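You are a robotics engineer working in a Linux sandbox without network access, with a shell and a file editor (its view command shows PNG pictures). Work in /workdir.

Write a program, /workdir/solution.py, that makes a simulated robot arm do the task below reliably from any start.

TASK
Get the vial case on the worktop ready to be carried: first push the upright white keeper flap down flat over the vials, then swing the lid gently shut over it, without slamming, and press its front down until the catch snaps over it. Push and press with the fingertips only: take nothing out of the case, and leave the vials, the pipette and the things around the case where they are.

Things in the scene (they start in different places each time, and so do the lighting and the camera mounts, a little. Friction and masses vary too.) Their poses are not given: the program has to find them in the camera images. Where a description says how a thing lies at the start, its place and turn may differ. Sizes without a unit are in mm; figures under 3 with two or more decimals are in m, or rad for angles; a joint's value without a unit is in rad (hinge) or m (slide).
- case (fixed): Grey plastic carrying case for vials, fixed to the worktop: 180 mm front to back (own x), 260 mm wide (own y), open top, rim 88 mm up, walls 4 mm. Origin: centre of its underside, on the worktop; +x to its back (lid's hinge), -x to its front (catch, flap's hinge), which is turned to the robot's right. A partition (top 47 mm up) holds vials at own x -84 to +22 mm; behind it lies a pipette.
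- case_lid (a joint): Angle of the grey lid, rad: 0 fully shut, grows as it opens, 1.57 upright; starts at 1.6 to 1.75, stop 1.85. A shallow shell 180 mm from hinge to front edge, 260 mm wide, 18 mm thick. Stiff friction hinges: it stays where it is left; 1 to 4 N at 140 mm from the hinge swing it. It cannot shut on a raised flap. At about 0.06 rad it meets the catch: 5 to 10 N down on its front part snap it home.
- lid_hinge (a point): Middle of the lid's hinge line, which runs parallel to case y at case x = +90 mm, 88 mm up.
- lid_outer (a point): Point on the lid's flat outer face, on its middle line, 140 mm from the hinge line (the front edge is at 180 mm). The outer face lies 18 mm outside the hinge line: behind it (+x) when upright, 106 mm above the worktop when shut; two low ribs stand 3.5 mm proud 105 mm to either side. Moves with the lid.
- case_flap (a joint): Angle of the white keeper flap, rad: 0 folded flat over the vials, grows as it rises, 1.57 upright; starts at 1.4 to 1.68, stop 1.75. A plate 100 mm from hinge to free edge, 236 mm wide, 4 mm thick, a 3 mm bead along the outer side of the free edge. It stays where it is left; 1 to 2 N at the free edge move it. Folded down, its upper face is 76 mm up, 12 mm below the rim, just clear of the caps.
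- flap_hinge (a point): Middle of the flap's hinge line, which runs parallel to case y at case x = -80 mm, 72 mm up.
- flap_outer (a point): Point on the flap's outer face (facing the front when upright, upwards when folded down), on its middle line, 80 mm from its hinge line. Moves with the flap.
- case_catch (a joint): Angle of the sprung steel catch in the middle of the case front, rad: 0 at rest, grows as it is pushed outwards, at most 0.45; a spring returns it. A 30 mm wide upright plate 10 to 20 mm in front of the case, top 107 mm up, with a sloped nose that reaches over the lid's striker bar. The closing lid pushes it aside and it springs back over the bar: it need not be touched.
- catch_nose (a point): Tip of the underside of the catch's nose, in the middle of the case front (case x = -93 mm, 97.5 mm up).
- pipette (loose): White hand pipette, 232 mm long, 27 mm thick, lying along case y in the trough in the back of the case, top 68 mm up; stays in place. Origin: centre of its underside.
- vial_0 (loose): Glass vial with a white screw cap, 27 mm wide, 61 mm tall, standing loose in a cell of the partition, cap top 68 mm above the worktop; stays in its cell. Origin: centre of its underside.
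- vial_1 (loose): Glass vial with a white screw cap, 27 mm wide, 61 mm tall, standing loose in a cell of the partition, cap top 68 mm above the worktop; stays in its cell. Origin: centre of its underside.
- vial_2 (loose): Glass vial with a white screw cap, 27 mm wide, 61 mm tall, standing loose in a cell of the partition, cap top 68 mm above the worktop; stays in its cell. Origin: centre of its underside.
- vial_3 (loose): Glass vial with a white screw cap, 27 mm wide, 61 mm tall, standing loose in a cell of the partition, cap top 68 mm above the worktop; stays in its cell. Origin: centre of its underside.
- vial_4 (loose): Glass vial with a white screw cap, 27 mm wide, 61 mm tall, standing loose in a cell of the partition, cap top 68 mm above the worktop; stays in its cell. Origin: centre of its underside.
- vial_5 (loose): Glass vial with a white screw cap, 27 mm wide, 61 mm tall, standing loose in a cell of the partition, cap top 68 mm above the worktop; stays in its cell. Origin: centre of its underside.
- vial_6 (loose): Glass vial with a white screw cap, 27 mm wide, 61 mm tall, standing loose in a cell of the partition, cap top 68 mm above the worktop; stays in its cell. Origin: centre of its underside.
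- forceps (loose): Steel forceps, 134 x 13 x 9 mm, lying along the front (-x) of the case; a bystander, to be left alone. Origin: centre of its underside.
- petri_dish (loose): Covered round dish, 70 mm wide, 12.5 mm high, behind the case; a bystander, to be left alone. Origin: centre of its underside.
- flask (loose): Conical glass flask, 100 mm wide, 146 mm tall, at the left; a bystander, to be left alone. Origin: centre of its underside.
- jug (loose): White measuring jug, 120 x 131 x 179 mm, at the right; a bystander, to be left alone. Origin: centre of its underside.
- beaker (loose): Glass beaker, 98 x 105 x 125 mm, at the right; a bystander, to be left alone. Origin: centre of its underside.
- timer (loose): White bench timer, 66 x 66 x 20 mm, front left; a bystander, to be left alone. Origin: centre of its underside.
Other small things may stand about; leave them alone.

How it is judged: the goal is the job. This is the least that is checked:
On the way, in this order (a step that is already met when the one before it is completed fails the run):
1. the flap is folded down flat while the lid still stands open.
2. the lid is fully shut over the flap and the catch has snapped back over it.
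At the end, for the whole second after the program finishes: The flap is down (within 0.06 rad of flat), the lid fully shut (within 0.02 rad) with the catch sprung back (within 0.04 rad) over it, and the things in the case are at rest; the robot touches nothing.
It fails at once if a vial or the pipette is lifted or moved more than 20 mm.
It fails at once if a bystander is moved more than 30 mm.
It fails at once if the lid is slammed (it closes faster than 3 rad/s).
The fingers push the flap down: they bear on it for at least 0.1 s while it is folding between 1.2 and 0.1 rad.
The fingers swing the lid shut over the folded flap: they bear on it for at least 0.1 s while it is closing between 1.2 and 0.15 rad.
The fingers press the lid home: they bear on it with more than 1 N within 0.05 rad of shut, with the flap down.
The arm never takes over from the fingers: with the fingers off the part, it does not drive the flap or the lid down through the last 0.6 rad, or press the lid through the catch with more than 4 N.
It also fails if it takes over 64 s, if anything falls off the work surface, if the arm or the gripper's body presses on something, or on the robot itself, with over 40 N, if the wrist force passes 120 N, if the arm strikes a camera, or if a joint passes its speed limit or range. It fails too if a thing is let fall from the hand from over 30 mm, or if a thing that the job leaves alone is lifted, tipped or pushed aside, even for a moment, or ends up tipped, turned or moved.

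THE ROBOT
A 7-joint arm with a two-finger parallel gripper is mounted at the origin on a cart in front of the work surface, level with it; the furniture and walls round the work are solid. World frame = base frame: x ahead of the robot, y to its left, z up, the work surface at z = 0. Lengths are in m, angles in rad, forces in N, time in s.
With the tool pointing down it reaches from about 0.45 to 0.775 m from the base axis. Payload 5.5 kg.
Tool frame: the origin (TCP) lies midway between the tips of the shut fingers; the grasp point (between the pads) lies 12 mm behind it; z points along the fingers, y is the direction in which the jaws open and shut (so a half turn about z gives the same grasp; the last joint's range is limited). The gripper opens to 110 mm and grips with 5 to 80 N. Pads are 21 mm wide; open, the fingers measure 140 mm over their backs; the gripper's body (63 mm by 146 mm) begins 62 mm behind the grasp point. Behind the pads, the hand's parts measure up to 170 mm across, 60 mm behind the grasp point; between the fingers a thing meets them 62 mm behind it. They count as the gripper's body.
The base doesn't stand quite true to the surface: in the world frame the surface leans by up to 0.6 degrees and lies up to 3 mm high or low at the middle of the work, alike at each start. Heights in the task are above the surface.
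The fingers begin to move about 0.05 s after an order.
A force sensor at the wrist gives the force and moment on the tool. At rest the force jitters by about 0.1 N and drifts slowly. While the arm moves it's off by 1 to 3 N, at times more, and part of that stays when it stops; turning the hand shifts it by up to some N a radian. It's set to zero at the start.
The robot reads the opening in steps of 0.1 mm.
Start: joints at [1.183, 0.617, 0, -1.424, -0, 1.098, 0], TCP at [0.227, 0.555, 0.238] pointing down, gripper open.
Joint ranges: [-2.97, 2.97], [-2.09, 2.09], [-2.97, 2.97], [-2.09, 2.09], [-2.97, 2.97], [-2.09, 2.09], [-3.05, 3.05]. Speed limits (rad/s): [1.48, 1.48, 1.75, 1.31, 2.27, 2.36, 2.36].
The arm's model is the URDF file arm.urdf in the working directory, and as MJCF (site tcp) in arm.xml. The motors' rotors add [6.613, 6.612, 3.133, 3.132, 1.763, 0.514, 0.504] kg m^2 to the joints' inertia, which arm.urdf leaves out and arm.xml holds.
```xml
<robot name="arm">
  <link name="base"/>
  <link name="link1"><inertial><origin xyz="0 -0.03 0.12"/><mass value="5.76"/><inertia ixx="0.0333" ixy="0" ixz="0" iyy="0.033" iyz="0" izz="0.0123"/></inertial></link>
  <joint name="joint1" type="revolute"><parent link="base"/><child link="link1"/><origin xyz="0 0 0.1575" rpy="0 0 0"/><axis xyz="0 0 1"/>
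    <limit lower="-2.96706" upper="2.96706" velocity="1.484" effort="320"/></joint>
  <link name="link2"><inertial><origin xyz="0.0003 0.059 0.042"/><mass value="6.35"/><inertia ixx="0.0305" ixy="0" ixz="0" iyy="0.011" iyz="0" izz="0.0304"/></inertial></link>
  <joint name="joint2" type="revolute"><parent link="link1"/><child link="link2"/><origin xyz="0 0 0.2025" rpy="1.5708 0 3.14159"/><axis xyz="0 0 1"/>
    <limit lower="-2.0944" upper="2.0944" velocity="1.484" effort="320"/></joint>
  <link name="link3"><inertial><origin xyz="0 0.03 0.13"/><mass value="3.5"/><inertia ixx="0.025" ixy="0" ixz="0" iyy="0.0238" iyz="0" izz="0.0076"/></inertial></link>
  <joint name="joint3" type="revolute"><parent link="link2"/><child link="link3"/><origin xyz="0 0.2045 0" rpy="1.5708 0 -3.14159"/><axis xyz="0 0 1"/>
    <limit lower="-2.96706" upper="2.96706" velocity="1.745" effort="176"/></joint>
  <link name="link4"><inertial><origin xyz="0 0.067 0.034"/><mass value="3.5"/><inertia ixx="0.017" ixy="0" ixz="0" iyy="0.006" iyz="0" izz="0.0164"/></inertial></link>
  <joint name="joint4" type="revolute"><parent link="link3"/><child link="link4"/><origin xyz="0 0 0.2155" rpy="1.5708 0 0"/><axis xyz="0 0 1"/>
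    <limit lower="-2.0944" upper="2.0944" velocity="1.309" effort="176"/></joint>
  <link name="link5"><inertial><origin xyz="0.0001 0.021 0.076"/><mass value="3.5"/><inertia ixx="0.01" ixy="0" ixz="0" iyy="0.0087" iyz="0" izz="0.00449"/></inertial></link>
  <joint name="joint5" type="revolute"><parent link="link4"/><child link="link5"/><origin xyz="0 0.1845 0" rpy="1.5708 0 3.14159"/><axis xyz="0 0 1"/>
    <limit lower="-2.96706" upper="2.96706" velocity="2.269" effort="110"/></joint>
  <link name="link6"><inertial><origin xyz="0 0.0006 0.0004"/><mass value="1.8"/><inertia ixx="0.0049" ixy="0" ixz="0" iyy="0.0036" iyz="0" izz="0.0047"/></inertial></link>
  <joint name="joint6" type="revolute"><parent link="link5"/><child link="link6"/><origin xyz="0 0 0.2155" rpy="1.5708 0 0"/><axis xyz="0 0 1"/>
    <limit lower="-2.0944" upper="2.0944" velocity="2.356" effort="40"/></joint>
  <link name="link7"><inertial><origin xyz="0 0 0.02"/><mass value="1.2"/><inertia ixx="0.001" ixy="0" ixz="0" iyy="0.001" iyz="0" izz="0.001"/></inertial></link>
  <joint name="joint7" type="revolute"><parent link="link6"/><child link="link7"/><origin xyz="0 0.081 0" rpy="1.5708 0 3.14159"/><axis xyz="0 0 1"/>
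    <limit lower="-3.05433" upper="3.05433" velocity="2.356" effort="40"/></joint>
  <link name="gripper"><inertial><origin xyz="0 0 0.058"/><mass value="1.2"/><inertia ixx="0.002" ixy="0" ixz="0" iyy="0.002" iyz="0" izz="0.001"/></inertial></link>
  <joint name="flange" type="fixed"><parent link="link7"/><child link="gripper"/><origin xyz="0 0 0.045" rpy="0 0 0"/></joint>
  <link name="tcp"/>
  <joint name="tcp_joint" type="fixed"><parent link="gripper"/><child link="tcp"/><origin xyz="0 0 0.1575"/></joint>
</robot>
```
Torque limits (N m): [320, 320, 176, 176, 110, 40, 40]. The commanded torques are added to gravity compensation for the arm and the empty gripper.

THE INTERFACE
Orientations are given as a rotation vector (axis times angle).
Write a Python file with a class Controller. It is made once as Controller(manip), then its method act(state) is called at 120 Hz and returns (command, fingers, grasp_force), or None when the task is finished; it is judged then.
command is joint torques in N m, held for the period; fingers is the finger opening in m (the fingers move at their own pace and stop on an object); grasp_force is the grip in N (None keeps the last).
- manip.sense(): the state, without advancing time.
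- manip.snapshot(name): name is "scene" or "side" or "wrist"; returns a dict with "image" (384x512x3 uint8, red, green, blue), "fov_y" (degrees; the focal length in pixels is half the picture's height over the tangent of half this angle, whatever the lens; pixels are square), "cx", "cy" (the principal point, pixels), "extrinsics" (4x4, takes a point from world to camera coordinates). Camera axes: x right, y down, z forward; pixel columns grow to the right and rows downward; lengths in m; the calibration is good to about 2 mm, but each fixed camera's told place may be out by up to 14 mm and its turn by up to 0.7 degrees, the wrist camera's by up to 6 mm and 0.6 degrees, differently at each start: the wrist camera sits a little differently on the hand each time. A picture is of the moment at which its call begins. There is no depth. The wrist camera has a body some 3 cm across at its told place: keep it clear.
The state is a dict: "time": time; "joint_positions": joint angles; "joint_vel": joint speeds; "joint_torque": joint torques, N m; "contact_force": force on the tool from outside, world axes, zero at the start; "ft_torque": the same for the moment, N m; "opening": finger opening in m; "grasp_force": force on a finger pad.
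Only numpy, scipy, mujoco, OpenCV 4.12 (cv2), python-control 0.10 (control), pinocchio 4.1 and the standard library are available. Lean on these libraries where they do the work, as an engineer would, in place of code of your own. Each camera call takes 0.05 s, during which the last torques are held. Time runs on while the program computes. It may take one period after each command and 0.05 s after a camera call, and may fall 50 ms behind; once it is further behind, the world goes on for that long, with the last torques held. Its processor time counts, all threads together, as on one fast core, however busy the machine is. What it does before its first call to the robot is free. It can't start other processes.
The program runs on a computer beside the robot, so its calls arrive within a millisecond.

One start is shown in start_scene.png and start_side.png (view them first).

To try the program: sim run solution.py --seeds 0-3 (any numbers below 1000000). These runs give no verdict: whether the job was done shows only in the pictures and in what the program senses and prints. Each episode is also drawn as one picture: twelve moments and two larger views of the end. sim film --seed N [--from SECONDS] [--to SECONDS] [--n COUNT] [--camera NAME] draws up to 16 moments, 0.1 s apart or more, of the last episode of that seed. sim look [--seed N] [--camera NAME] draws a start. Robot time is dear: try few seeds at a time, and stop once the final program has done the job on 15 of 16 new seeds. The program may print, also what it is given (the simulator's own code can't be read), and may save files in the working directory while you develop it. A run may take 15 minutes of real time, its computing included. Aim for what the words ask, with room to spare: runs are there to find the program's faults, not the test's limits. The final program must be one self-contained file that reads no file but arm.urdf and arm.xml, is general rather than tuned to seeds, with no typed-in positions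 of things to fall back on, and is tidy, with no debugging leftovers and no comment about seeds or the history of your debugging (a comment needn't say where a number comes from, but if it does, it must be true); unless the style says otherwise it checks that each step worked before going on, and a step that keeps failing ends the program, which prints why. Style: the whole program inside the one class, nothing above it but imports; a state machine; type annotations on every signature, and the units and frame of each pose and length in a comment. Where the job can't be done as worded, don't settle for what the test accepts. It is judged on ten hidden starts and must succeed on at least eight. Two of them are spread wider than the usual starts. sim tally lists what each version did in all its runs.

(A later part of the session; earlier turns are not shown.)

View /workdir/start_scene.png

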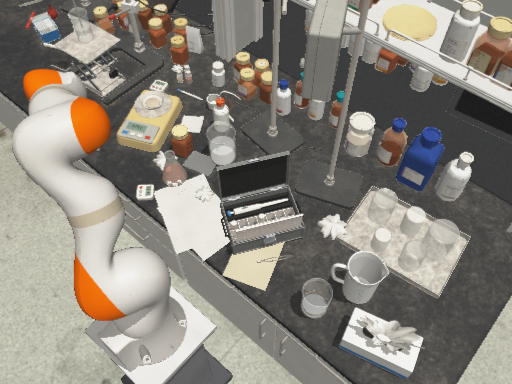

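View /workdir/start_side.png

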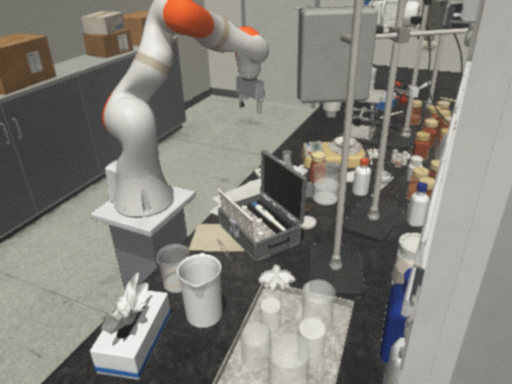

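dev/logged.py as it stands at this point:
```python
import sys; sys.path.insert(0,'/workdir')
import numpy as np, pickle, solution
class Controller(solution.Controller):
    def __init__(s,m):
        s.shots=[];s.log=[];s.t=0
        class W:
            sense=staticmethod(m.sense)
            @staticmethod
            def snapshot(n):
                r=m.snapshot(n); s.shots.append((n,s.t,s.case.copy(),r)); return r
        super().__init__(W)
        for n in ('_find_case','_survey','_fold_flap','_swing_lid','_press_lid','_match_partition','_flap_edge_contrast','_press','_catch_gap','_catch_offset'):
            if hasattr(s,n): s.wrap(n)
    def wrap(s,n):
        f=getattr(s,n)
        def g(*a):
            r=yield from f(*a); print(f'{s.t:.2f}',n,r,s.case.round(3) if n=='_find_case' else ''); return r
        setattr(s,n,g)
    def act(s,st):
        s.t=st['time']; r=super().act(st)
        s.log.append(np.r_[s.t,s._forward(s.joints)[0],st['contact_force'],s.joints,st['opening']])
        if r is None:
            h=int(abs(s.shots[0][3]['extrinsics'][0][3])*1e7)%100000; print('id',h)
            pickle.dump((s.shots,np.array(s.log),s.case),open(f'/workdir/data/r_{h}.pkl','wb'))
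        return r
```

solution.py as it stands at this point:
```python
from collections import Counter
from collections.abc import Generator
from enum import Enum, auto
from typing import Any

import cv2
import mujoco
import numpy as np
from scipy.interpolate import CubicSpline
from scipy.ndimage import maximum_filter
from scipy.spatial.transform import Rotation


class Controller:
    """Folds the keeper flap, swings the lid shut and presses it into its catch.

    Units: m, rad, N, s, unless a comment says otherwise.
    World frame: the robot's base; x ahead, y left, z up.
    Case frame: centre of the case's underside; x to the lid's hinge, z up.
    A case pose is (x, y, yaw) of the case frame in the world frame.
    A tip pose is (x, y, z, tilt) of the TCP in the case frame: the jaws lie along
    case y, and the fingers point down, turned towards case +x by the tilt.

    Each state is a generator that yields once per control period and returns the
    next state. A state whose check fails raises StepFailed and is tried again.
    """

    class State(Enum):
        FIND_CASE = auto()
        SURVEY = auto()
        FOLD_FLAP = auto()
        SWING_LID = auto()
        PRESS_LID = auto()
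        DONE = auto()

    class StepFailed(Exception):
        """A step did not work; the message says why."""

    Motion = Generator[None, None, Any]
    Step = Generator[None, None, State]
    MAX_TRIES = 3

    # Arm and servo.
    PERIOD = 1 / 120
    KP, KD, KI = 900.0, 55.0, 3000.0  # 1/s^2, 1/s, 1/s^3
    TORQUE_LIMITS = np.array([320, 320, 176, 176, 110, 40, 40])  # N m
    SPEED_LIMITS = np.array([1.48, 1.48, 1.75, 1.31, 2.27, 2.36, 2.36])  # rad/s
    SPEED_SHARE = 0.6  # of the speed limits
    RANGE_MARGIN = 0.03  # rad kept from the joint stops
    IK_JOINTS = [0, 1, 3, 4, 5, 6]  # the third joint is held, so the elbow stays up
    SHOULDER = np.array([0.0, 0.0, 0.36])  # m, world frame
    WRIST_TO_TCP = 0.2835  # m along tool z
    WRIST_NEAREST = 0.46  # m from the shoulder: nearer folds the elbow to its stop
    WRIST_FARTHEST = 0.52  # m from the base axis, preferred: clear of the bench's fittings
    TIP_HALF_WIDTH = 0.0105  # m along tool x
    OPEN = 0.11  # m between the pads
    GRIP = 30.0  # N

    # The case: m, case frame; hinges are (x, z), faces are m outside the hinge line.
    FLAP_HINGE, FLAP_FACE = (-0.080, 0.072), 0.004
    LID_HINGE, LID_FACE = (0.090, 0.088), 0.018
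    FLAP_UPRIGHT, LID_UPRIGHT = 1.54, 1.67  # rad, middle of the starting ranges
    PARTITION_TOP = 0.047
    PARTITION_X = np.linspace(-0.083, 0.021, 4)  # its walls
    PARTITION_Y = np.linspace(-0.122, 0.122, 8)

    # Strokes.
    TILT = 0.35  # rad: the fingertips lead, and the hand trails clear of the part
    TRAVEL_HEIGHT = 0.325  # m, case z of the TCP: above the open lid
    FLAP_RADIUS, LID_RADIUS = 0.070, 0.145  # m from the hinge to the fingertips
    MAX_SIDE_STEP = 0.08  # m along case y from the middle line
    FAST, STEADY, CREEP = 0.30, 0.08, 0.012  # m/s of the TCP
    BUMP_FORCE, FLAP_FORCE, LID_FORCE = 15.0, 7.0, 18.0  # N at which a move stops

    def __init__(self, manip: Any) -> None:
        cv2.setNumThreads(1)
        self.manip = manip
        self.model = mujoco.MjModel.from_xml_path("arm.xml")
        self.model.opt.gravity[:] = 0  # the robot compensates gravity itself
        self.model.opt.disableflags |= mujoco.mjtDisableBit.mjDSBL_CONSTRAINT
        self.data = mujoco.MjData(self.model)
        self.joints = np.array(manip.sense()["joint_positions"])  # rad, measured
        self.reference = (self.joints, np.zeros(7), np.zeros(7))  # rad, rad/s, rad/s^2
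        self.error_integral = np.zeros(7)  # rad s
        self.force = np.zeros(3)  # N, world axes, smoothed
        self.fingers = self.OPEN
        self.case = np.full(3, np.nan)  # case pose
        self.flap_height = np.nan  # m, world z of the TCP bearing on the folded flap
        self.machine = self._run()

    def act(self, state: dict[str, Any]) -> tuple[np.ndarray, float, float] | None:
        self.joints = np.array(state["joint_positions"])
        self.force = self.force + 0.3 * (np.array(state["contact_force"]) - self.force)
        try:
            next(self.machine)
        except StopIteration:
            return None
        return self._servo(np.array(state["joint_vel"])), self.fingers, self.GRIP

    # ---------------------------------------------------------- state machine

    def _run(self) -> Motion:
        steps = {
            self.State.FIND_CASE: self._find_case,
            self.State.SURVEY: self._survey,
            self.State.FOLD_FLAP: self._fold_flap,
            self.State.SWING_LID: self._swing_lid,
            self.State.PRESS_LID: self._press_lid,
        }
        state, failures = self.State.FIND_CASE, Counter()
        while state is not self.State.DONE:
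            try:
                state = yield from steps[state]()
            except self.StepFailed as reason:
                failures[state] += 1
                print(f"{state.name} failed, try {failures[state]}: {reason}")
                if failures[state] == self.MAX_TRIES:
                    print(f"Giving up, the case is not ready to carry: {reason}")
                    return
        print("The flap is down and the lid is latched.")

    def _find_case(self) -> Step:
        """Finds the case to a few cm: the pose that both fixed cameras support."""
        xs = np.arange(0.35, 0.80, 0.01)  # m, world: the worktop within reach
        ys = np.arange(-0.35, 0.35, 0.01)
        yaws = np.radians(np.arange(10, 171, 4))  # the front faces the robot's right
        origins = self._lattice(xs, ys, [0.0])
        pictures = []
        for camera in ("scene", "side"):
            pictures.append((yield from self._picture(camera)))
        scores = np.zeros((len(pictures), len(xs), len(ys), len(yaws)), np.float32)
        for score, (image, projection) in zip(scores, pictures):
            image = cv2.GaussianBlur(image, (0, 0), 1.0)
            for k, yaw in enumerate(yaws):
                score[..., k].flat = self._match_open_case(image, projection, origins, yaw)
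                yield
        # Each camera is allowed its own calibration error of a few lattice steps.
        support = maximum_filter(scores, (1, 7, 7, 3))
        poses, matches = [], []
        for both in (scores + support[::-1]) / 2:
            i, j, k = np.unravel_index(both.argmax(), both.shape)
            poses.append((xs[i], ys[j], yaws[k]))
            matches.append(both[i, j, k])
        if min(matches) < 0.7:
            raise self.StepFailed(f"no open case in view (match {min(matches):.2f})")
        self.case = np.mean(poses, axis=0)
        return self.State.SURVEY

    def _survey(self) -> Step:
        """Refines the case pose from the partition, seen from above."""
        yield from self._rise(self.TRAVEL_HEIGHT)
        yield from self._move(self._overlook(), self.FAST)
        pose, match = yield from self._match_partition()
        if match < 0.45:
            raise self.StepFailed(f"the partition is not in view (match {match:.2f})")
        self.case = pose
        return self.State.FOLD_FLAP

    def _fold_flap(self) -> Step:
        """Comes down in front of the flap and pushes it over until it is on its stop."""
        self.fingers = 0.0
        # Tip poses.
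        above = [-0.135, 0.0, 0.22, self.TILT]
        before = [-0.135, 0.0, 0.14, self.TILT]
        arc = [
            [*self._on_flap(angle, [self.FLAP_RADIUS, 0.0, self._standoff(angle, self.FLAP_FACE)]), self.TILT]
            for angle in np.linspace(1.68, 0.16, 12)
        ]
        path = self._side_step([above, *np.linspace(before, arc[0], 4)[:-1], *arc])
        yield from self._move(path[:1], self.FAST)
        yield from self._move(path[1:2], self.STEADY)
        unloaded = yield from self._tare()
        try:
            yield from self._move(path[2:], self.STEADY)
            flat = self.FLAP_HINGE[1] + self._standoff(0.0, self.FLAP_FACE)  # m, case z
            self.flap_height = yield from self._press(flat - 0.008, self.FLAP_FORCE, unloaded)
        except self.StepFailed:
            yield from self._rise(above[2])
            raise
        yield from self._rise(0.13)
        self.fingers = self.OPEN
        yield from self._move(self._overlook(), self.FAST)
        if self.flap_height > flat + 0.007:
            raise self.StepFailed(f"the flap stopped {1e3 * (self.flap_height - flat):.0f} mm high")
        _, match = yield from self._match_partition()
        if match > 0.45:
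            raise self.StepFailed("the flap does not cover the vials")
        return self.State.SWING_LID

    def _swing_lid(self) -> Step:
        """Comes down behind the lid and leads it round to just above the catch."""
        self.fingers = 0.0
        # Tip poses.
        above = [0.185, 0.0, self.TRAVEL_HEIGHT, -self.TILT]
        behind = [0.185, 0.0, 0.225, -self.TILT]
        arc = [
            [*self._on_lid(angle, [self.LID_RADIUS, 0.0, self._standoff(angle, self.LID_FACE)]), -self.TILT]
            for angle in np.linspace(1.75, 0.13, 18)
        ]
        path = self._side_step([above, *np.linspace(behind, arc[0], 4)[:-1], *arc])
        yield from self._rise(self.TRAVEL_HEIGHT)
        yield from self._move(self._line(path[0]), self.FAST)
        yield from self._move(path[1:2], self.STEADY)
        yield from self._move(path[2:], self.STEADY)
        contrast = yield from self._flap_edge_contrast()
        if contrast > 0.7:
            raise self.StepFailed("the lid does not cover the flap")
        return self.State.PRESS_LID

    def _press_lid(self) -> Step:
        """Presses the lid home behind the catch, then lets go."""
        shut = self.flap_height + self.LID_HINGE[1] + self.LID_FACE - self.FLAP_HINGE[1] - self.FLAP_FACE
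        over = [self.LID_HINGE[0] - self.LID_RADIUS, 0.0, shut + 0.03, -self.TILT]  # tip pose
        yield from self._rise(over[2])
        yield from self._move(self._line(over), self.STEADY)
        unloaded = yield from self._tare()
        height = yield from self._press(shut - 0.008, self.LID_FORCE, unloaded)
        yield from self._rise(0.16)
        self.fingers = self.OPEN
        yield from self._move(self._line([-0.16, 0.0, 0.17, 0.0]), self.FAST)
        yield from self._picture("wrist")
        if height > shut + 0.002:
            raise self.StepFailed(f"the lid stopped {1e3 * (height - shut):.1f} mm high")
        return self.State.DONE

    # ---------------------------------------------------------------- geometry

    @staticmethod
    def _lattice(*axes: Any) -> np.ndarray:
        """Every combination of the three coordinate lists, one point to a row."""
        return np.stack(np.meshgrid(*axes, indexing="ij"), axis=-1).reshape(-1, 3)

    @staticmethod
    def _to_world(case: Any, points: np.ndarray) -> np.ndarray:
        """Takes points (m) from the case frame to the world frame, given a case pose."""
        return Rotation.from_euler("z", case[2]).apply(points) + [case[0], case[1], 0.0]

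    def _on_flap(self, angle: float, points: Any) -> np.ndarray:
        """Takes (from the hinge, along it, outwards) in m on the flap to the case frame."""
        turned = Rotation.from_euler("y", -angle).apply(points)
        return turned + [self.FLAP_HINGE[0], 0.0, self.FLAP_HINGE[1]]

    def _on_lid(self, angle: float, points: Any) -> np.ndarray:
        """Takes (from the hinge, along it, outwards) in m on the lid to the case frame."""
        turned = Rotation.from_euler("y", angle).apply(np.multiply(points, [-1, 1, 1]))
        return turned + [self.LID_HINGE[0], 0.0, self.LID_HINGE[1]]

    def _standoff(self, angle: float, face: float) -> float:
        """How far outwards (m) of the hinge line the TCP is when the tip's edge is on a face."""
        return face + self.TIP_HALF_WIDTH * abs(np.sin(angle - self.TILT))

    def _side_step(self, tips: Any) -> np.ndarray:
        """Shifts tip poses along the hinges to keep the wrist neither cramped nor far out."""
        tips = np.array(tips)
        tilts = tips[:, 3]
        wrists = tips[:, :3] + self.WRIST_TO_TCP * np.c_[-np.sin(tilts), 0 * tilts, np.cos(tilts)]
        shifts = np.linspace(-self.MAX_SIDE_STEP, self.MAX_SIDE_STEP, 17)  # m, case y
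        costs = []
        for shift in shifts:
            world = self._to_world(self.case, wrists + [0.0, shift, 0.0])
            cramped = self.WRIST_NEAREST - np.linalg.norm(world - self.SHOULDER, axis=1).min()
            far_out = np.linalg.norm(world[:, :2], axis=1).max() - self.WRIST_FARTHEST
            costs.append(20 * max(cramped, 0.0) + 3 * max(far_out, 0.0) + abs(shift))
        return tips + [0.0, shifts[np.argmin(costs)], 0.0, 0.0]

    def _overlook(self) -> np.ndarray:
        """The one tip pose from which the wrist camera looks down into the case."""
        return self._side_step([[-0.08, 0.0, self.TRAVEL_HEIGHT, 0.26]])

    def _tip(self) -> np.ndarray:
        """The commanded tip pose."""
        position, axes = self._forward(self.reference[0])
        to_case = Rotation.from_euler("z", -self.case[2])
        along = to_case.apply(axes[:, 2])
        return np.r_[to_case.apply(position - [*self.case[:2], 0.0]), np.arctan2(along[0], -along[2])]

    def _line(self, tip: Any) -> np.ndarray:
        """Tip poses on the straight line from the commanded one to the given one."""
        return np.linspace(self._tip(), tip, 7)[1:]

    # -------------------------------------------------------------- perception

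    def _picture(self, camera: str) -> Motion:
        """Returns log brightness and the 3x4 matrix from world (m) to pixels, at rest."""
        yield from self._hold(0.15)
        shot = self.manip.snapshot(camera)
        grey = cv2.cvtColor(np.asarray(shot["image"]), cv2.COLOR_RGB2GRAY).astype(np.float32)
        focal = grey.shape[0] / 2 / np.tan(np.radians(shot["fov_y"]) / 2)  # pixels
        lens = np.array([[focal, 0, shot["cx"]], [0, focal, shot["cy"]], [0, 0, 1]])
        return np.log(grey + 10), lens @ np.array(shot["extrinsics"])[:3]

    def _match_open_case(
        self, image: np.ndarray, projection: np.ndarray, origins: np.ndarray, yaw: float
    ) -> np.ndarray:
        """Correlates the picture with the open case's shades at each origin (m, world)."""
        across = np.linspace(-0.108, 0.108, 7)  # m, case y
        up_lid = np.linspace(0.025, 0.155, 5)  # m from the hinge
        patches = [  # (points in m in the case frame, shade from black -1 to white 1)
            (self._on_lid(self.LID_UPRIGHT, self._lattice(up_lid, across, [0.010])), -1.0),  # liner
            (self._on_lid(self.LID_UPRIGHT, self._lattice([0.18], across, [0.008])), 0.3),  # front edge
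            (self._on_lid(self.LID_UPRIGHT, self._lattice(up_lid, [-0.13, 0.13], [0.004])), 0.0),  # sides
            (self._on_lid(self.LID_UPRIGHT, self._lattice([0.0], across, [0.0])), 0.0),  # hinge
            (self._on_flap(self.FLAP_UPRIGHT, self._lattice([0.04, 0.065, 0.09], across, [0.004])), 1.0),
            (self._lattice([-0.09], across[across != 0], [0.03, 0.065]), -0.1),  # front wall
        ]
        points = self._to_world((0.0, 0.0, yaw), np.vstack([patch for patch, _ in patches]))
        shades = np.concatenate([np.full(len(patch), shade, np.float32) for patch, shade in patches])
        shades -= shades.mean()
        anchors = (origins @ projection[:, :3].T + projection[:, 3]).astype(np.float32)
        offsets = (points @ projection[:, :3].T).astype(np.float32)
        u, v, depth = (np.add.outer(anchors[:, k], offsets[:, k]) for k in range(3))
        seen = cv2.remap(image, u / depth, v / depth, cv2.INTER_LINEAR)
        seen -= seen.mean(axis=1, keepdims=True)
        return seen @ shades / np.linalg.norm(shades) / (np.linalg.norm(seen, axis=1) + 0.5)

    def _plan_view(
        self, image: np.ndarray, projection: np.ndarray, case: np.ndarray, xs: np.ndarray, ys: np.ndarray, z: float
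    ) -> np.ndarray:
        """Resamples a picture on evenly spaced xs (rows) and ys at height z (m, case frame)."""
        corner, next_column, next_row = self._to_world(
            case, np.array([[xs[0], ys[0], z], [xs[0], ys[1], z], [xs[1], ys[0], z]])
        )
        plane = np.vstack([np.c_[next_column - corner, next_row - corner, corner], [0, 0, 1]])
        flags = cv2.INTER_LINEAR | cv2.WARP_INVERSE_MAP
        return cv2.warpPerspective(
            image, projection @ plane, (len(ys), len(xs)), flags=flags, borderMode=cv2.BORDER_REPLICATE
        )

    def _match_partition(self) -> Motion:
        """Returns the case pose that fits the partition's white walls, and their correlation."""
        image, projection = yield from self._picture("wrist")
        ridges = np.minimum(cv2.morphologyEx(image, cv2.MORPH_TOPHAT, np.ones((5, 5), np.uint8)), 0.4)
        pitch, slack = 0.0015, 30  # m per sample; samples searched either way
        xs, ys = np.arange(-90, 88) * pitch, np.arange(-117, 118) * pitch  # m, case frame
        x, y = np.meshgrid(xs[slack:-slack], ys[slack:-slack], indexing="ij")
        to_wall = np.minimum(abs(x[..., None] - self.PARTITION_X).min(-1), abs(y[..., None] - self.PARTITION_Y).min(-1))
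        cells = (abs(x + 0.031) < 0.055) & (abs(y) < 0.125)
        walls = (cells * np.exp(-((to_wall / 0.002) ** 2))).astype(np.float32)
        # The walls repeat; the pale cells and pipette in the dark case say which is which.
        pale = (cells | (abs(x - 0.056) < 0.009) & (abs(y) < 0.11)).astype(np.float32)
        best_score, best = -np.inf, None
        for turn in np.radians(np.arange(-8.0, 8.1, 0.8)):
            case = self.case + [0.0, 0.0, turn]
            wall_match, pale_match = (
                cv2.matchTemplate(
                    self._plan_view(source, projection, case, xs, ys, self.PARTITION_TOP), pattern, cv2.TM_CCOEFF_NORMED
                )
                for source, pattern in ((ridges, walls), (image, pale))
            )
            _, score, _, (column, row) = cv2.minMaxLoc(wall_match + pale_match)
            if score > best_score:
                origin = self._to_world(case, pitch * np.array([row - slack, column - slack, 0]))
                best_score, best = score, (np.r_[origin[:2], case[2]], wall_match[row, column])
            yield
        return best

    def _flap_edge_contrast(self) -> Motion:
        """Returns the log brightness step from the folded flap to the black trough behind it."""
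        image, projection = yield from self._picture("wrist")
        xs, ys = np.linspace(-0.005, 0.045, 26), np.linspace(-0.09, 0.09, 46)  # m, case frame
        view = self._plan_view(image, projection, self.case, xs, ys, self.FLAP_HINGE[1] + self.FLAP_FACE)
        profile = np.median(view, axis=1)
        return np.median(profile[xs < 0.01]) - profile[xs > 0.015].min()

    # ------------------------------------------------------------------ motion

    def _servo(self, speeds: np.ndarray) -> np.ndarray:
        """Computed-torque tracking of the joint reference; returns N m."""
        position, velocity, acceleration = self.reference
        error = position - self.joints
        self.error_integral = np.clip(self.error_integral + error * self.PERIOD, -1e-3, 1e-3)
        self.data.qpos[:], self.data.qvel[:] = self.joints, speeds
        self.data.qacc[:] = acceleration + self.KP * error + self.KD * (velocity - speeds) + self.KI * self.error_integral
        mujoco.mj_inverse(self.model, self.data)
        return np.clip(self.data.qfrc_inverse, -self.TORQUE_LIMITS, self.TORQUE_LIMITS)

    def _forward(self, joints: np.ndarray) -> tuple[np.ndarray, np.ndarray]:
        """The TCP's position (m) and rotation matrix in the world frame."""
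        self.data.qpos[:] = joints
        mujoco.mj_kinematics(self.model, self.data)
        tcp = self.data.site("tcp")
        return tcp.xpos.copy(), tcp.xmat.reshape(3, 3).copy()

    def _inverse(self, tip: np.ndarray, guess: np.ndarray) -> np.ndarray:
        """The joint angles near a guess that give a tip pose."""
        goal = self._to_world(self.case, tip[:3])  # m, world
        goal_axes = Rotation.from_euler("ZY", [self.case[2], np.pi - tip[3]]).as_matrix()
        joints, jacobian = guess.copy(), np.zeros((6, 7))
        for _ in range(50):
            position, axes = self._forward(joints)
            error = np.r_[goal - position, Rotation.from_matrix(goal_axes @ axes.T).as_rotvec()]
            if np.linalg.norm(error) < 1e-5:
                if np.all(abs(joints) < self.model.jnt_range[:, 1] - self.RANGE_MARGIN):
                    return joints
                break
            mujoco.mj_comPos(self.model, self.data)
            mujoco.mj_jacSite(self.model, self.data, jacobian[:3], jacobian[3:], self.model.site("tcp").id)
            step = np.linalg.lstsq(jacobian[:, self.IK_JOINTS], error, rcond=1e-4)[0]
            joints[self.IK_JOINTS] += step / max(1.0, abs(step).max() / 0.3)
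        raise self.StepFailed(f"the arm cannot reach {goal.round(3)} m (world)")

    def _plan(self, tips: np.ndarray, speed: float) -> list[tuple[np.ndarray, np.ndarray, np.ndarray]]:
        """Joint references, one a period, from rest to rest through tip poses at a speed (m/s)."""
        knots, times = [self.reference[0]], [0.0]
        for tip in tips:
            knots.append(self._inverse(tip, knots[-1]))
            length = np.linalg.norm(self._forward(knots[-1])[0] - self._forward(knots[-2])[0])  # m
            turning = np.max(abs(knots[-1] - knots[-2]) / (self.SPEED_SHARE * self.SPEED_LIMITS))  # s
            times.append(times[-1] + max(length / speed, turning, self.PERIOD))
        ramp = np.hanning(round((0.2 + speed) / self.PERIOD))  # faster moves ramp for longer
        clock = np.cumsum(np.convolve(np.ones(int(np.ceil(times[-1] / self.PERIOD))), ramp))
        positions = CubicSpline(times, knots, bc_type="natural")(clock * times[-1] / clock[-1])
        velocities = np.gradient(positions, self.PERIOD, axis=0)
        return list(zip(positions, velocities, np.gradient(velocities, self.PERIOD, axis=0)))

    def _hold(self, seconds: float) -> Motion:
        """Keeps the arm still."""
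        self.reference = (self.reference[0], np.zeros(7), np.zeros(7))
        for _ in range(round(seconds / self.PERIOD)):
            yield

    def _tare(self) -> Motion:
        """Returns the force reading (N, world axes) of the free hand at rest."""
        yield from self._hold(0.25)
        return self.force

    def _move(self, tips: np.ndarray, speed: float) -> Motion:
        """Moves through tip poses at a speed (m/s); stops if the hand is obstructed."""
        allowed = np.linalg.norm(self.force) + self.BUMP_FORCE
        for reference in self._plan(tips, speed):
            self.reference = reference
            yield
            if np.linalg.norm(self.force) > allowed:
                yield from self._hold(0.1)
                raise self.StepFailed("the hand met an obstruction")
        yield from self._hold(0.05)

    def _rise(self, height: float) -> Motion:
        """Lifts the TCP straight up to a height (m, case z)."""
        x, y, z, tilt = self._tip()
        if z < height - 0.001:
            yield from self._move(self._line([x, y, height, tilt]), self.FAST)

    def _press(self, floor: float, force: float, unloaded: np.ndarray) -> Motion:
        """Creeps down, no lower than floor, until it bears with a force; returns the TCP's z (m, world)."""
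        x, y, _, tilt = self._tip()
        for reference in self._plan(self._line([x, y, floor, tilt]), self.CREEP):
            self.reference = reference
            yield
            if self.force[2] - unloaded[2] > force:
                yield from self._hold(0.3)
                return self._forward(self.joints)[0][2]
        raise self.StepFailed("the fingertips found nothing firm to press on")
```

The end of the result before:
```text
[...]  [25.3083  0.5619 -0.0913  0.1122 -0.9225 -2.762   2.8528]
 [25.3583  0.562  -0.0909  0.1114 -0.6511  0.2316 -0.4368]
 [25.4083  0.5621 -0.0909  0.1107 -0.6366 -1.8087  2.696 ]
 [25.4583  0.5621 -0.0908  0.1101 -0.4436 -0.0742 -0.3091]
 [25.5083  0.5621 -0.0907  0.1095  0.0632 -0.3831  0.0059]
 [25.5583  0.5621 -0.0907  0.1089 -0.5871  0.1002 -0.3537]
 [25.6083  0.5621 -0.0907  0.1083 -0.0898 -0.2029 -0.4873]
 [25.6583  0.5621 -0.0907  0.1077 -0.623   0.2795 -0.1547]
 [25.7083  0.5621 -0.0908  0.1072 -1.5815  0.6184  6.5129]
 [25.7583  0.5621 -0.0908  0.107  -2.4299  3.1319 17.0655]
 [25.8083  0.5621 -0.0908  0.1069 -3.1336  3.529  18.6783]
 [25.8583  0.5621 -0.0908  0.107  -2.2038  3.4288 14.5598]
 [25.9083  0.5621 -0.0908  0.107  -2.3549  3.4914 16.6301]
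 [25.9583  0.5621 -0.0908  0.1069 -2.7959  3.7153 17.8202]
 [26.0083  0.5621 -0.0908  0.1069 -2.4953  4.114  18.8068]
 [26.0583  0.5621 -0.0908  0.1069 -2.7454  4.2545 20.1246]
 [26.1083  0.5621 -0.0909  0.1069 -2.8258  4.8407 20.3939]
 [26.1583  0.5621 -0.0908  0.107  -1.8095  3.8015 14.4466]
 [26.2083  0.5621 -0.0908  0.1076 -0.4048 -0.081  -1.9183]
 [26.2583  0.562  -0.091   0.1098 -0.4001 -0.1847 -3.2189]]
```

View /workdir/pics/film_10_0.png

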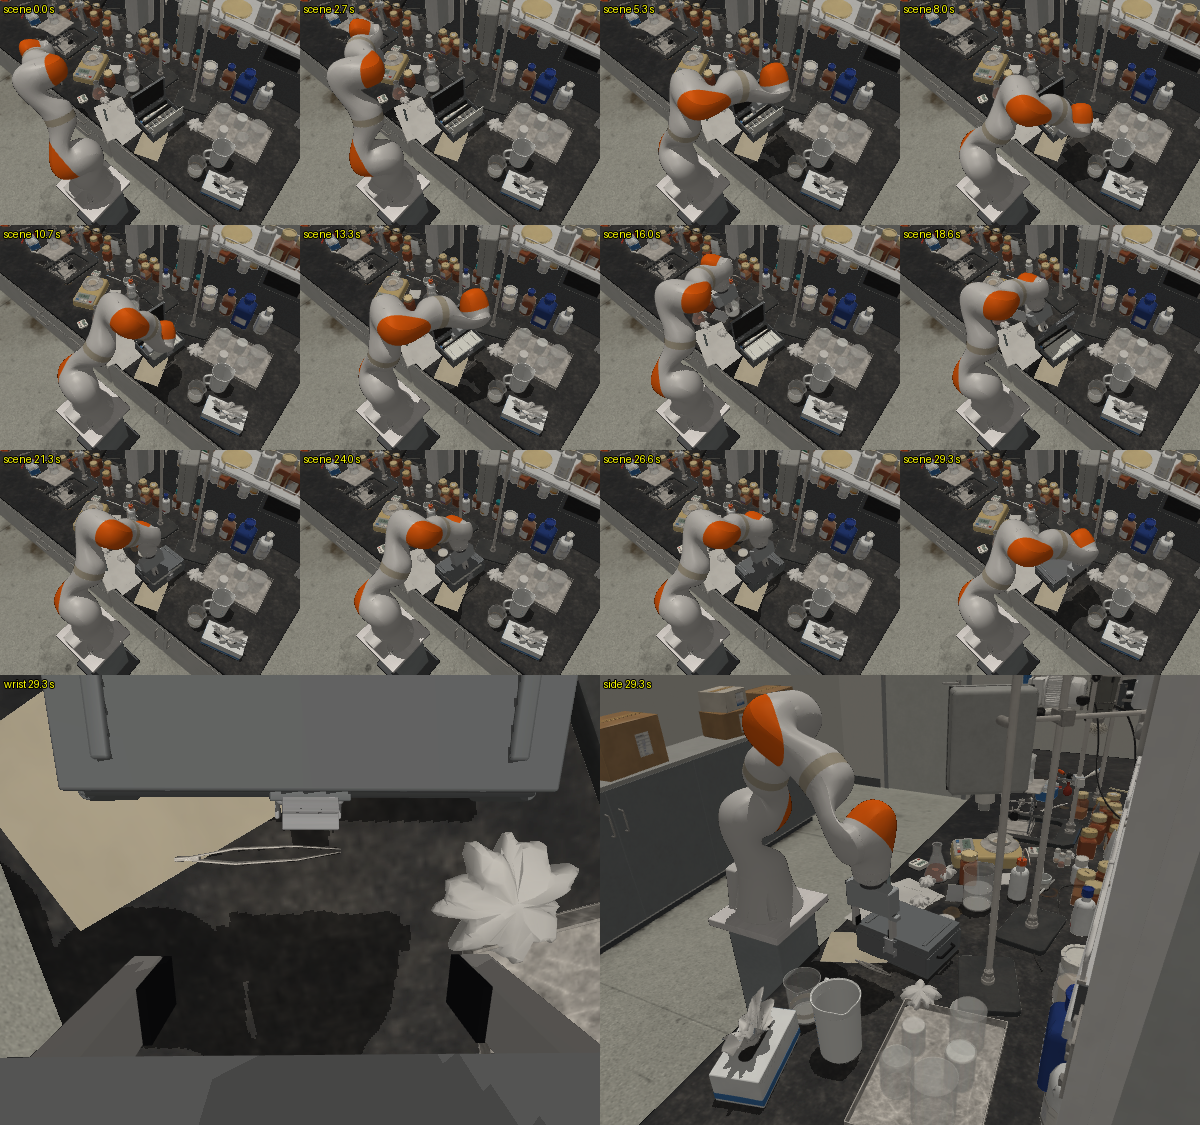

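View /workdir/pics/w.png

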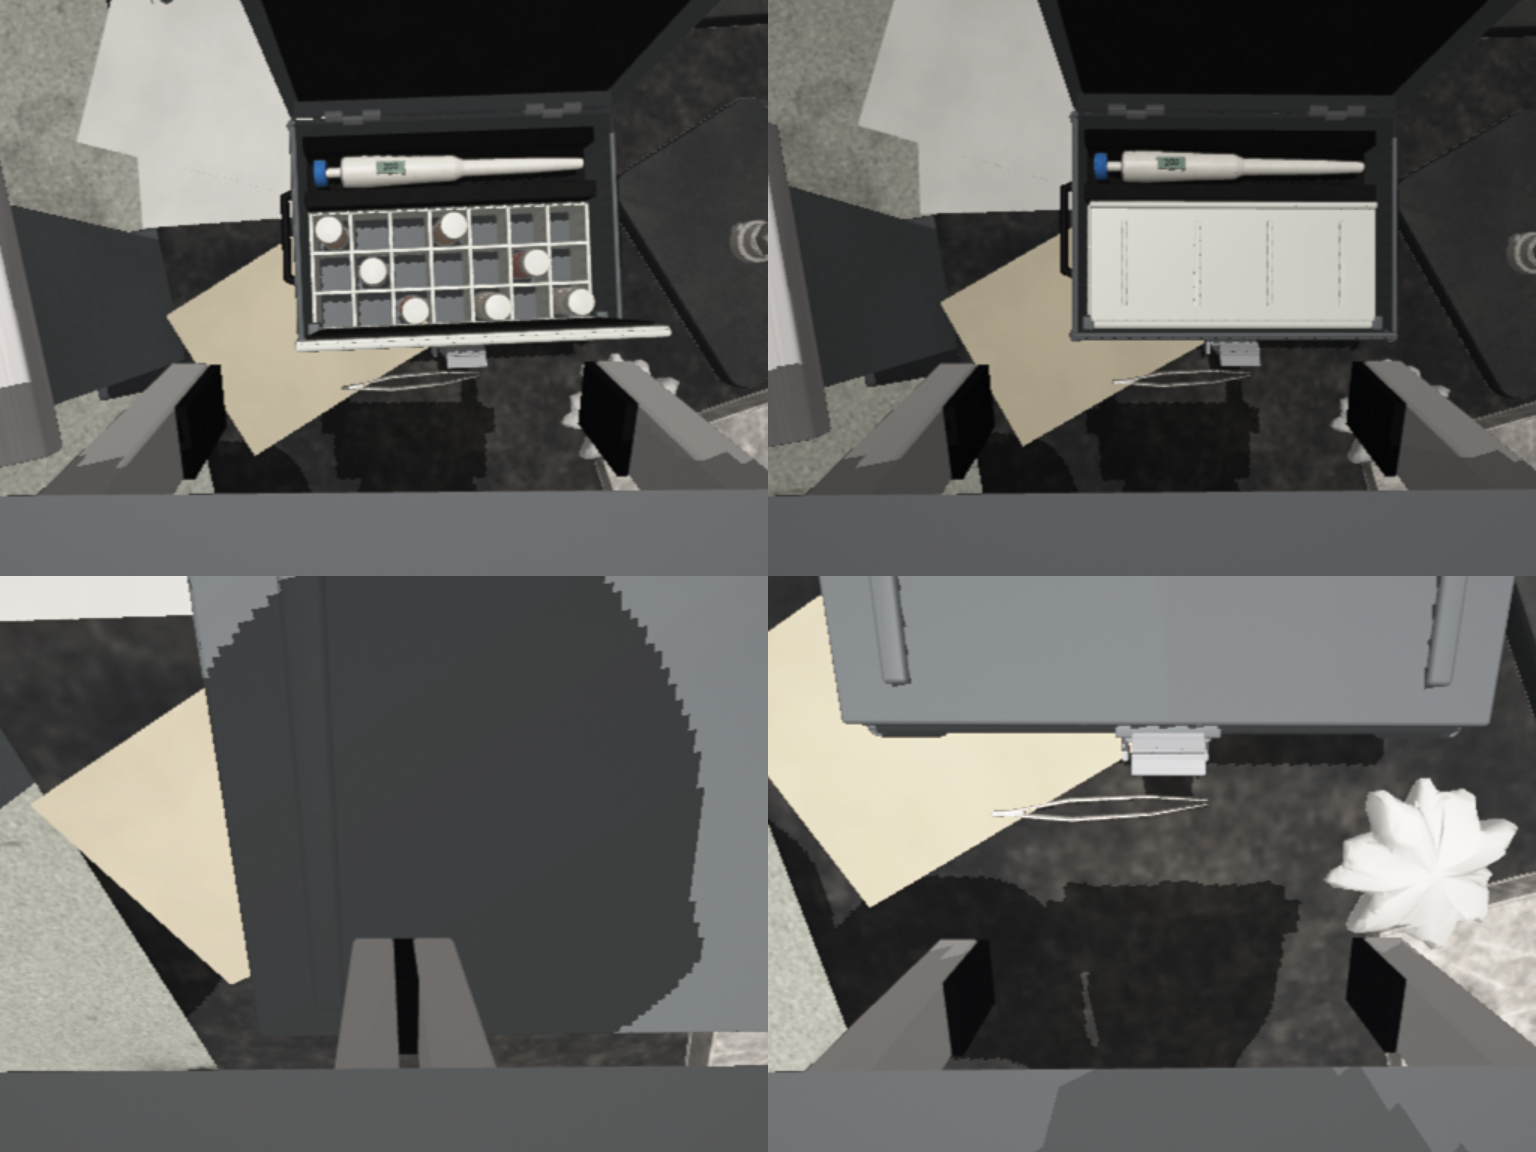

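```bash
cd /workdir; python - <<'E'
s=open('solution.py').read()
def rep(a,b):
    global s
    assert s.count(a)==1,a
    s=s.replace(a,b)
rep("15.0, 7.0, 18.0","15.0, 7.0, 22.0")
rep("        self.machine =","        self.flap_picture = None  # from the overlook: flap folded, lid open, catch at rest\n        self.machine =")
rep("    Step = Generator[None, None, State]\n","    Step = Generator[None, None, State]\n    Picture = tuple[np.ndarray, np.ndarray]  # log brightness; 3x4 matrix from world (m) to pixels\n")
rep("""        yield from self._move(self._overlook(), self.FAST)
        pose, match = yield from self._match_partition()
""","""        picture = yield from self._look_down()
        pose, match = yield from self._match_partition(picture)
""")
rep("""        try:
            yield from self._move(path[2:], self.STEADY)
            flat = self.FLAP_HINGE[1] + self._standoff(0.0, self.FLAP_FACE)  # m, case z
            self.flap_height = yield from self._press(flat - 0.008, self.FLAP_FORCE, unloaded)
        except self.StepFailed:
            yield from self._rise(above[2])
            raise
        yield from self._rise(0.13)
        self.fingers = self.OPEN
        yield from self._move(self._overlook(), self.FAST)
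""","""        yield from self._move(path[2:], self.STEADY)
        flat = self.FLAP_HINGE[1] + self._standoff(0.0, self.FLAP_FACE)  # m, case z of the TCP
        self.flap_height = yield from self._press(flat - self.OVERTRAVEL, self.FLAP_FORCE, unloaded)
""")
rep("""        _, match = yield from self._match_partition()
""","""        self.flap_picture = yield from self._look_down()
        _, match = yield from self._match_partition(self.flap_picture)
""")
rep("""        yield from self._rise(self.TRAVEL_HEIGHT)
        yield from self._move(self._line(path[0])""","""        yield from self._move(self._line(path[0])""")
rep("""        contrast = yield from self._flap_edge_contrast()
        if contrast > 0.7:
""","""        picture = yield from self._look_down()
        likeness, _ = self._compare(picture, self.INSIDE_PATCH)
        if likeness > 0.7:
""")
a=s.index("        shut = self.flap_height"); b=s.index("        return self.State.DONE")
s=s[:a]+'''        self.fingers = 0.0
        flap_to_lid = self.LID_HINGE[1] + self.LID_FACE - self.FLAP_HINGE[1] - self.FLAP_FACE  # m
        shut = self.flap_height + flap_to_lid  # m, world z of the TCP
        over = np.array([[self.LID_HINGE[0] - self.LID_RADIUS, 0.0, shut + 0.027, -self.TILT]])  # tip pose
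        yield from self._move(over + [0.0, 0.0, 0.025, 0.0], self.FAST)
        yield from self._move(over, self.STEADY)
        unloaded = yield from self._tare()
        height = yield from self._press(shut - self.OVERTRAVEL, self.LID_FORCE, unloaded)
        if height > shut + 0.0025:
            raise self.StepFailed(f"the lid stopped {1e3 * (height - shut):.1f} mm high")
        picture = yield from self._look_down()
        likeness, shift = self._compare(picture, self.CATCH_PATCH)
        if likeness < 0.6 or abs(shift) > 0.0015:
            raise self.StepFailed(f"the catch is not back at rest (match {likeness:.2f}, {1e3 * shift:.1f} mm off)")
'''+s[b:]
a=s.index("    def _overlook"); b=s.index("    def _tip(")
s=s[:a]+s[b:]
rep('''    def _match_open_case(
        self, image: np.ndarray, projection: np.ndarray, origins: np.ndarray, yaw: float
    ) -> np.ndarray:''','''    def _look_down(self) -> Motion:
        """Lets go, moves to the overlook above the case and returns a wrist Picture."""
        overlook = self._side_step([[-0.08, 0.0, self.TRAVEL_HEIGHT, 0.26]])  # tip pose, camera upright
        yield from self._rise(self.CLEAR_HEIGHT)
        self.fingers = self.OPEN
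        yield from self._move(overlook, self.FAST)
        return (yield from self._picture("wrist"))

    def _match_open_case(
        self, image: np.ndarray, projection: np.ndarray, origins: np.ndarray, yaw: float
    ) -> np.ndarray:''')
rep('"""Returns log brightness and the 3x4 matrix from world (m) to pixels, at rest."""','"""Lets the arm settle and returns a Picture."""')
rep("def _match_partition(self)","def _match_partition(self, picture: Picture)")
rep('''        image, projection = yield from self._picture("wrist")
        ridges''','''        image, projection = picture
        ridges''')
a=s.index("    def _flap_edge_contrast"); b=s.index("    # ------------------------------------------------------------------ motion")
s=s[:a]+'''    def _compare(self, picture: Picture, patch: tuple[float, float, float, float]) -> tuple[float, float]:
        """Looks for a patch of the flap picture; returns its correlation and shift (m, case x)."""
        front, back, half_width, z = patch
        pitch, slack = 0.0005, 16  # m per sample; samples searched either way
        xs = np.arange(front - slack * pitch, back + slack * pitch, pitch)  # m, case frame
        ys = np.linspace(-half_width, half_width, 60)
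        # Only fine detail is compared, so that broad shadows do not count.
        before, after = (
            self._plan_view(image - cv2.GaussianBlur(image, (0, 0), 3.0), projection, self.case, xs, ys, z)
            for image, projection in (self.flap_picture, picture)
        )
        matches = cv2.matchTemplate(after, before[slack:-slack], cv2.TM_CCOEFF_NORMED)
        return matches.max(), (matches.argmax() - slack) * pitch

'''+s[b:]
rep("0.122, 8)\n","""0.122, 8)
    # Level patches that are watched for change: (front x, back x, half width, z).
    INSIDE_PATCH = (-0.06, 0.07, 0.10, 0.076)
    CATCH_PATCH = (-0.116, -0.103, 0.018, 0.107)
""")
rep("    FLAP_RADIUS, LID","    CLEAR_HEIGHT = 0.15  # m, case z of the TCP: above the lowered lid and the catch\n    OVERTRAVEL = 0.011  # m below the expected height at which a press gives up\n    FLAP_RADIUS, LID")
rep("""                if failures[state] == self.MAX_TRIES:
""","""                clear = state is self.State.FIND_CASE or (yield from self._back_off())
                if failures[state] == self.MAX_TRIES or not clear:
""")
rep('''    def _find_case(self)''','''    def _back_off(self) -> Motion:
        """Lifts the hand out of the way after a failure; returns whether it got clear."""
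        try:
            yield from self._rise(self.TRAVEL_HEIGHT)
        except self.StepFailed as reason:
            print(f"Cannot back off: {reason}")
            return False
        return True

    def _find_case(self)''')
open('solution.py','w').write(s)
E
sed -i "s/'_flap_edge_contrast',//" dev/logged.py
cat >> dev/logged.py <<'E'
    def _compare(s,*a):
        r=super()._compare(*a); print('compare',r); return r
E
cat > dev/sweep.py <<'E'
import sys,itertools; sys.path.insert(0,'.')
import numpy as np, solution, io, contextlib
from multiprocessing import Pool
class M:
    def sense(s): return {'joint_positions':[1.183,.617,0,-1.424,0,1.098,0]}
class C(solution.Controller):
    n=0
    def _find_case(s):
        yield; s.case=s.true; return s.State.SURVEY
    def _picture(s,c): yield
    def _match_partition(s,p):
        yield; s.n+=1; return s.true,(1 if s.n==1 else 0)
    def _compare(s,p,q): return (0,0) if q==s.INSIDE_PATCH else (1,0)
    def _press(s,f,*a):
        try: yield from super()._press(f,*a)
        except s.StepFailed as e:
            if 'firm' not in str(e): raise
        return f+s.OVERTRAVEL
def run(p):
    c=C(M()); c.true=np.array([p[0],p[1],np.radians(p[2])]); box=9;sp=0;j4=0;lid=9;k=0;kb=0
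    o=io.StringIO()
    with contextlib.redirect_stdout(o):
      for _ in c.machine:
        k+=1;q,v,a=c.reference; sp=max(sp,(abs(v)/c.SPEED_LIMITS).max()); j4=max(j4,abs(q[3]))
        if k%6: continue
        t,R=c._forward(q); X=c.data.xpos
        P=np.vstack([np.linspace(X[4],X[6],10),np.linspace(X[6],X[8],4)])
        b=np.linalg.norm(P-np.clip(P,[.705,-.125,.55],[.95,-.03,.8]),axis=1).min()
        if b<box: box,kb=b,k
        cam=t+R@[-.067,0,-.137]; L=c._to_world(c.true,c._on_lid(1.6,c._lattice(np.linspace(0,.19,20),np.linspace(-.13,.13,27),[0])))
        if c.n<2: lid=min(lid,np.linalg.norm(L-cam,axis=1).min())
    return p,o.getvalue()[:60].strip(),round(box,3),round(kb/120,1),round(sp,2),round(j4,2),round(lid,3),round(k/120,1)
R=Pool(4).map(run,list(itertools.product([.45,.5,.58,.63],[-.17,-.09,0,.09,.17],[35,50,70,90,105])))
for r in R:
    if 'latched' not in r[1] or r[2]<.125 or r[4]>.75: print(r)
print(np.array([r[2:] for r in R]).min(0),np.array([r[2:] for r in R]).max(0))
E
python dev/sweep.py | sed 's/np.float64//g'
python - <<'E'
import pickle,numpy as np
np.set_printoptions(precision=4,suppress=True,linewidth=200)
l=pickle.load(open('/workdir/data/r_23907.pkl','rb'))[1]; print(l[(l[:,0]>25.2)&(l[:,0]<25.52)][:,[0,3,5,6]].T)
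E
```

```text
((0.45, -0.17, 35), 'The flap is down and the lid is latched.', (0.091), 15.4, (0.72), (1.95), (0.09), 29.3)
((0.45, 0, 35), 'FOLD_FLAP failed, try 1: the arm cannot reach [ 0.385 -0.143', (0.255), 3.1, (0.72), (1.95), (0.199), 4.1)
((0.45, 0.09, 35), 'FOLD_FLAP failed, try 1: the arm cannot reach [ 0.385 -0.053', (0.287), 3.1, (0.72), (1.99), (0.201), 3.8)
((0.45, 0.09, 50), 'FOLD_FLAP failed, try 1: the arm cannot reach [ 0.425 -0.065', (0.279), 3.0, (0.58), (1.95), (0.2), 3.6)
((0.45, 0.17, 35), 'FOLD_FLAP failed, try 1: the arm cannot reach [0.385 0.027 0', (0.319), 3.1, (0.72), (2.01), (0.2), 3.5)
((0.45, 0.17, 50), 'FOLD_FLAP failed, try 1: the arm cannot reach [0.425 0.015 0', (0.3), 3.0, (0.58), (1.94), (0.199), 3.4)
((0.5, -0.17, 35), 'The flap is down and the lid is latched.', (0.075), 14.3, (0.72), (1.94), (0.09), 29.3)
((0.5, -0.17, 105), 'The flap is down and the lid is latched.', (0.124), 3.4, (0.74), (1.93), (0.09), 29.6)
((0.5, 0, 35), 'FOLD_FLAP failed, try 1: the arm cannot reach [ 0.435 -0.143', (0.259), 3.2, (0.72), (2.05), (0.199), 9.4)
((0.5, 0.09, 35), 'FOLD_FLAP failed, try 1: the arm cannot reach [ 0.435 -0.053', (0.287), 3.1, (0.72), (1.95), (0.199), 3.7)
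((0.5, 0.17, 35), 'FOLD_FLAP failed, try 1: the arm cannot reach [0.435 0.027 0', (0.314), 3.4, (0.72), (1.94), (0.201), 3.5)
((0.5, 0.17, 50), 'FOLD_FLAP failed, try 1: the arm cannot reach [0.475 0.015 0', (0.276), 5.1, (0.58), (2.02), (0.198), 8.7)
((0.58, -0.17, 35), 'The flap is down and the lid is latched.', (0.018), 14.3, (0.72), (1.93), (0.09), 29.8)
((0.58, -0.17, 50), 'The flap is down and the lid is latched.', (0.077), 13.9, (0.61), (1.81), (0.09), 29.1)
((0.58, -0.17, 90), 'The flap is down and the lid is latched.', (0.109), 3.3, (0.64), (1.78), (0.09), 29.2)
((0.58, -0.17, 105), 'The flap is down and the lid is latched.', (0.078), 3.6, (0.74), (1.93), (0.09), 29.7)
((0.58, -0.09, 35), 'The flap is down and the lid is latched.', (0.074), 13.9, (0.72), (1.95), (0.09), 29.8)
((0.58, -0.09, 50), 'The flap is down and the lid is latched.', (0.111), 13.6, (0.6), (1.86), (0.09), 29.0)
((0.58, -0.09, 105), 'The flap is down and the lid is latched.', (0.105), 3.5, (0.74), (1.82), (0.09), 29.2)
((0.58, 0, 35), 'SWING_LID failed, try 1: the arm cannot reach [0.697 0.155 0', (0.208), 11.9, (0.72), (1.94), (0.09), 12.7)
((0.58, 0.09, 35), 'SWING_LID failed, try 1: the arm cannot reach [0.732 0.196 0', (0.2), 11.7, (0.72), (1.98), (0.09), 12.5)
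((0.58, 0.09, 50), 'SWING_LID failed, try 1: the arm cannot reach [0.638 0.283 0', (0.198), 11.6, (0.58), (1.95), (0.09), 12.2)
((0.58, 0.17, 35), 'SWING_LID failed, try 1: the arm cannot reach [0.695 0.251 0', (0.218), 11.4, (0.72), (2.01), (0.09), 12.2)
((0.58, 0.17, 50), 'SWING_LID failed, try 1: the arm cannot reach [0.653 0.35  0', (0.209), 11.3, (0.58), (1.94), (0.09), 12.0)
((0.63, -0.17, 35), 'SWING_LID failed, try 1: the arm cannot reach [0.736 0.002 0', (0.159), 3.5, (0.72), (1.94), (0.09), 13.1)
((0.63, -0.17, 50), 'The flap is down and the lid is latched.', (0.047), 13.8, (0.6), (1.78), (0.09), 29.4)
((0.63, -0.17, 70), 'The flap is down and the lid is latched.', (0.103), 13.7, (0.59), (1.6), (0.09), 28.8)
((0.63, -0.17, 90), 'The flap is down and the lid is latched.', (0.078), 3.4, (0.64), (1.62), (0.09), 29.2)
((0.63, -0.17, 105), 'The flap is down and the lid is latched.', (0.045), 3.7, (0.74), (1.82), (0.09), 29.9)
((0.63, -0.09, 35), 'SWING_LID failed, try 1: the arm cannot reach [0.736 0.082 0', (0.164), 3.5, (0.72), (1.95), (0.09), 12.9)
((0.63, -0.09, 50), 'The flap is down and the lid is latched.', (0.09), 13.5, (0.62), (1.88), (0.09), 29.4)
((0.63, -0.09, 70), 'The flap is down and the lid is latched.', (0.114), 22.0, (0.61), (1.69), (0.09), 28.7)
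((0.63, -0.09, 90), 'The flap is down and the lid is latched.', (0.105), 3.4, (0.64), (1.66), (0.09), 28.9)
((0.63, -0.09, 105), 'The flap is down and the lid is latched.', (0.07), 3.6, (0.74), (1.76), (0.09), 29.4)
((0.63, 0, 35), 'SWING_LID failed, try 1: the arm cannot reach [0.707 0.135 0', (0.174), 3.5, (0.72), (1.95), (0.09), 12.7)
((0.63, 0, 50), 'SWING_LID failed, try 1: the arm cannot reach [0.688 0.193 0', (0.173), 3.3, (0.58), (1.93), (0.09), 12.5)
((0.63, 0, 70), 'The flap is down and the lid is latched.', (0.112), 21.9, (0.6), (1.79), (0.09), 28.6)
((0.63, 0, 90), 'The flap is down and the lid is latched.', (0.106), 21.9, (0.64), (1.66), (0.09), 28.7)
((0.63, 0, 105), 'The flap is down and the lid is latched.', (0.09), 22.1, (0.74), (1.7), (0.09), 28.9)
((0.63, 0.09, 35), 'SWING_LID failed, try 1: the arm cannot reach [0.745 0.171 0', (0.174), 11.8, (0.72), (1.94), (0.09), 12.5)
((0.63, 0.09, 50), 'SWING_LID failed, try 1: the arm cannot reach [0.688 0.283 0', (0.177), 11.7, (0.58), (1.94), (0.09), 12.3)
((0.63, 0.09, 90), 'The flap is down and the lid is latched.', (0.117), 21.6, (0.64), (1.67), (0.09), 28.4)
((0.63, 0.09, 105), 'The flap is down and the lid is latched.', (0.093), 21.8, (0.74), (1.66), (0.09), 28.7)
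((0.63, 0.17, 35), 'SWING_LID failed, try 1: the arm cannot reach [0.709 0.225 0', (0.205), 11.6, (0.72), (1.95), (0.09), 12.2)
((0.63, 0.17, 50), 'SWING_LID failed, try 1: the arm cannot reach [0.667 0.323 0', (0.207), 11.6, (0.59), (1.95), (0.09), 12.0)
((0.63, 0.17, 70), 'SWING_LID failed, try 1: the arm cannot reach [0.618 0.371 0', (0.207), 11.3, (0.45), (1.9), (0.09), 11.8)
((0.63, 0.17, 105), 'The flap is down and the lid is latched.', (0.099), 4.3, (0.74), (1.59), (0.09), 28.4)
[0.018 2.8   0.45  1.59  0.09  3.4  ] [ 0.319 28.1    0.74   2.06   0.201 29.9  ]
[[25.2083 25.2167 25.225  25.2333 25.2417 25.25   25.2583 25.2667 25.275  25.2833 25.2917 25.3    25.3083 25.3167 25.325  25.3333 25.3417 25.35   25.3583 25.3667 25.375  25.3833 25.3917 25.4
  25.4083 25.4167 25.425  25.4333 25.4417 25.45   25.4583 25.4667 25.475  25.4833 25.4917 25.5    25.5083 25.5167]
 [ 0.1137  0.1136  0.1135  0.1134  0.1133  0.1131  0.113   0.1129  0.1128  0.1126  0.1125  0.1124  0.1122  0.1121  0.1119  0.1118  0.1117  0.1115  0.1114  0.1112  0.1111  0.111   0.1109  0.1108
   0.1107  0.1106  0.1105  0.1104  0.1103  0.1102  0.1101  0.11    0.1099  0.1098  0.1097  0.1096  0.1095  0.1094]
 [-2.5317 -3.1324 -3.4812 -4.2383 -4.6993 -5.0756 -5.2347 -5.6082 -5.1162 -4.1832 -3.5401 -3.5949 -2.762  -1.9165 -1.53   -1.1594  0.0371  0.2606  0.2316  0.2912 -0.4498 -1.8622 -2.1227 -2.4792
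  -1.8087 -1.9072 -2.0539 -1.1584 -0.7838 -0.5667 -0.0742 -0.0899  0.0502  0.3471  0.646   0.1506 -0.3831 -0.1662]
 [11.1918 10.7113  9.5247  8.4541  7.8076  7.1484  6.4193  5.719   5.2989  4.4964  3.9871  3.3591  2.8528  1.7399  1.2341  0.6848  0.1307 -0.3964 -0.4368 -0.0886  1.4915  2.8337  2.7671  2.7475
   2.696   2.0391  1.2133  1.5649  0.9841  0.5381 -0.3091 -0.581  -0.3848 -0.1329 -0.2011 -0.1459  0.0059 -0.4193]]
```

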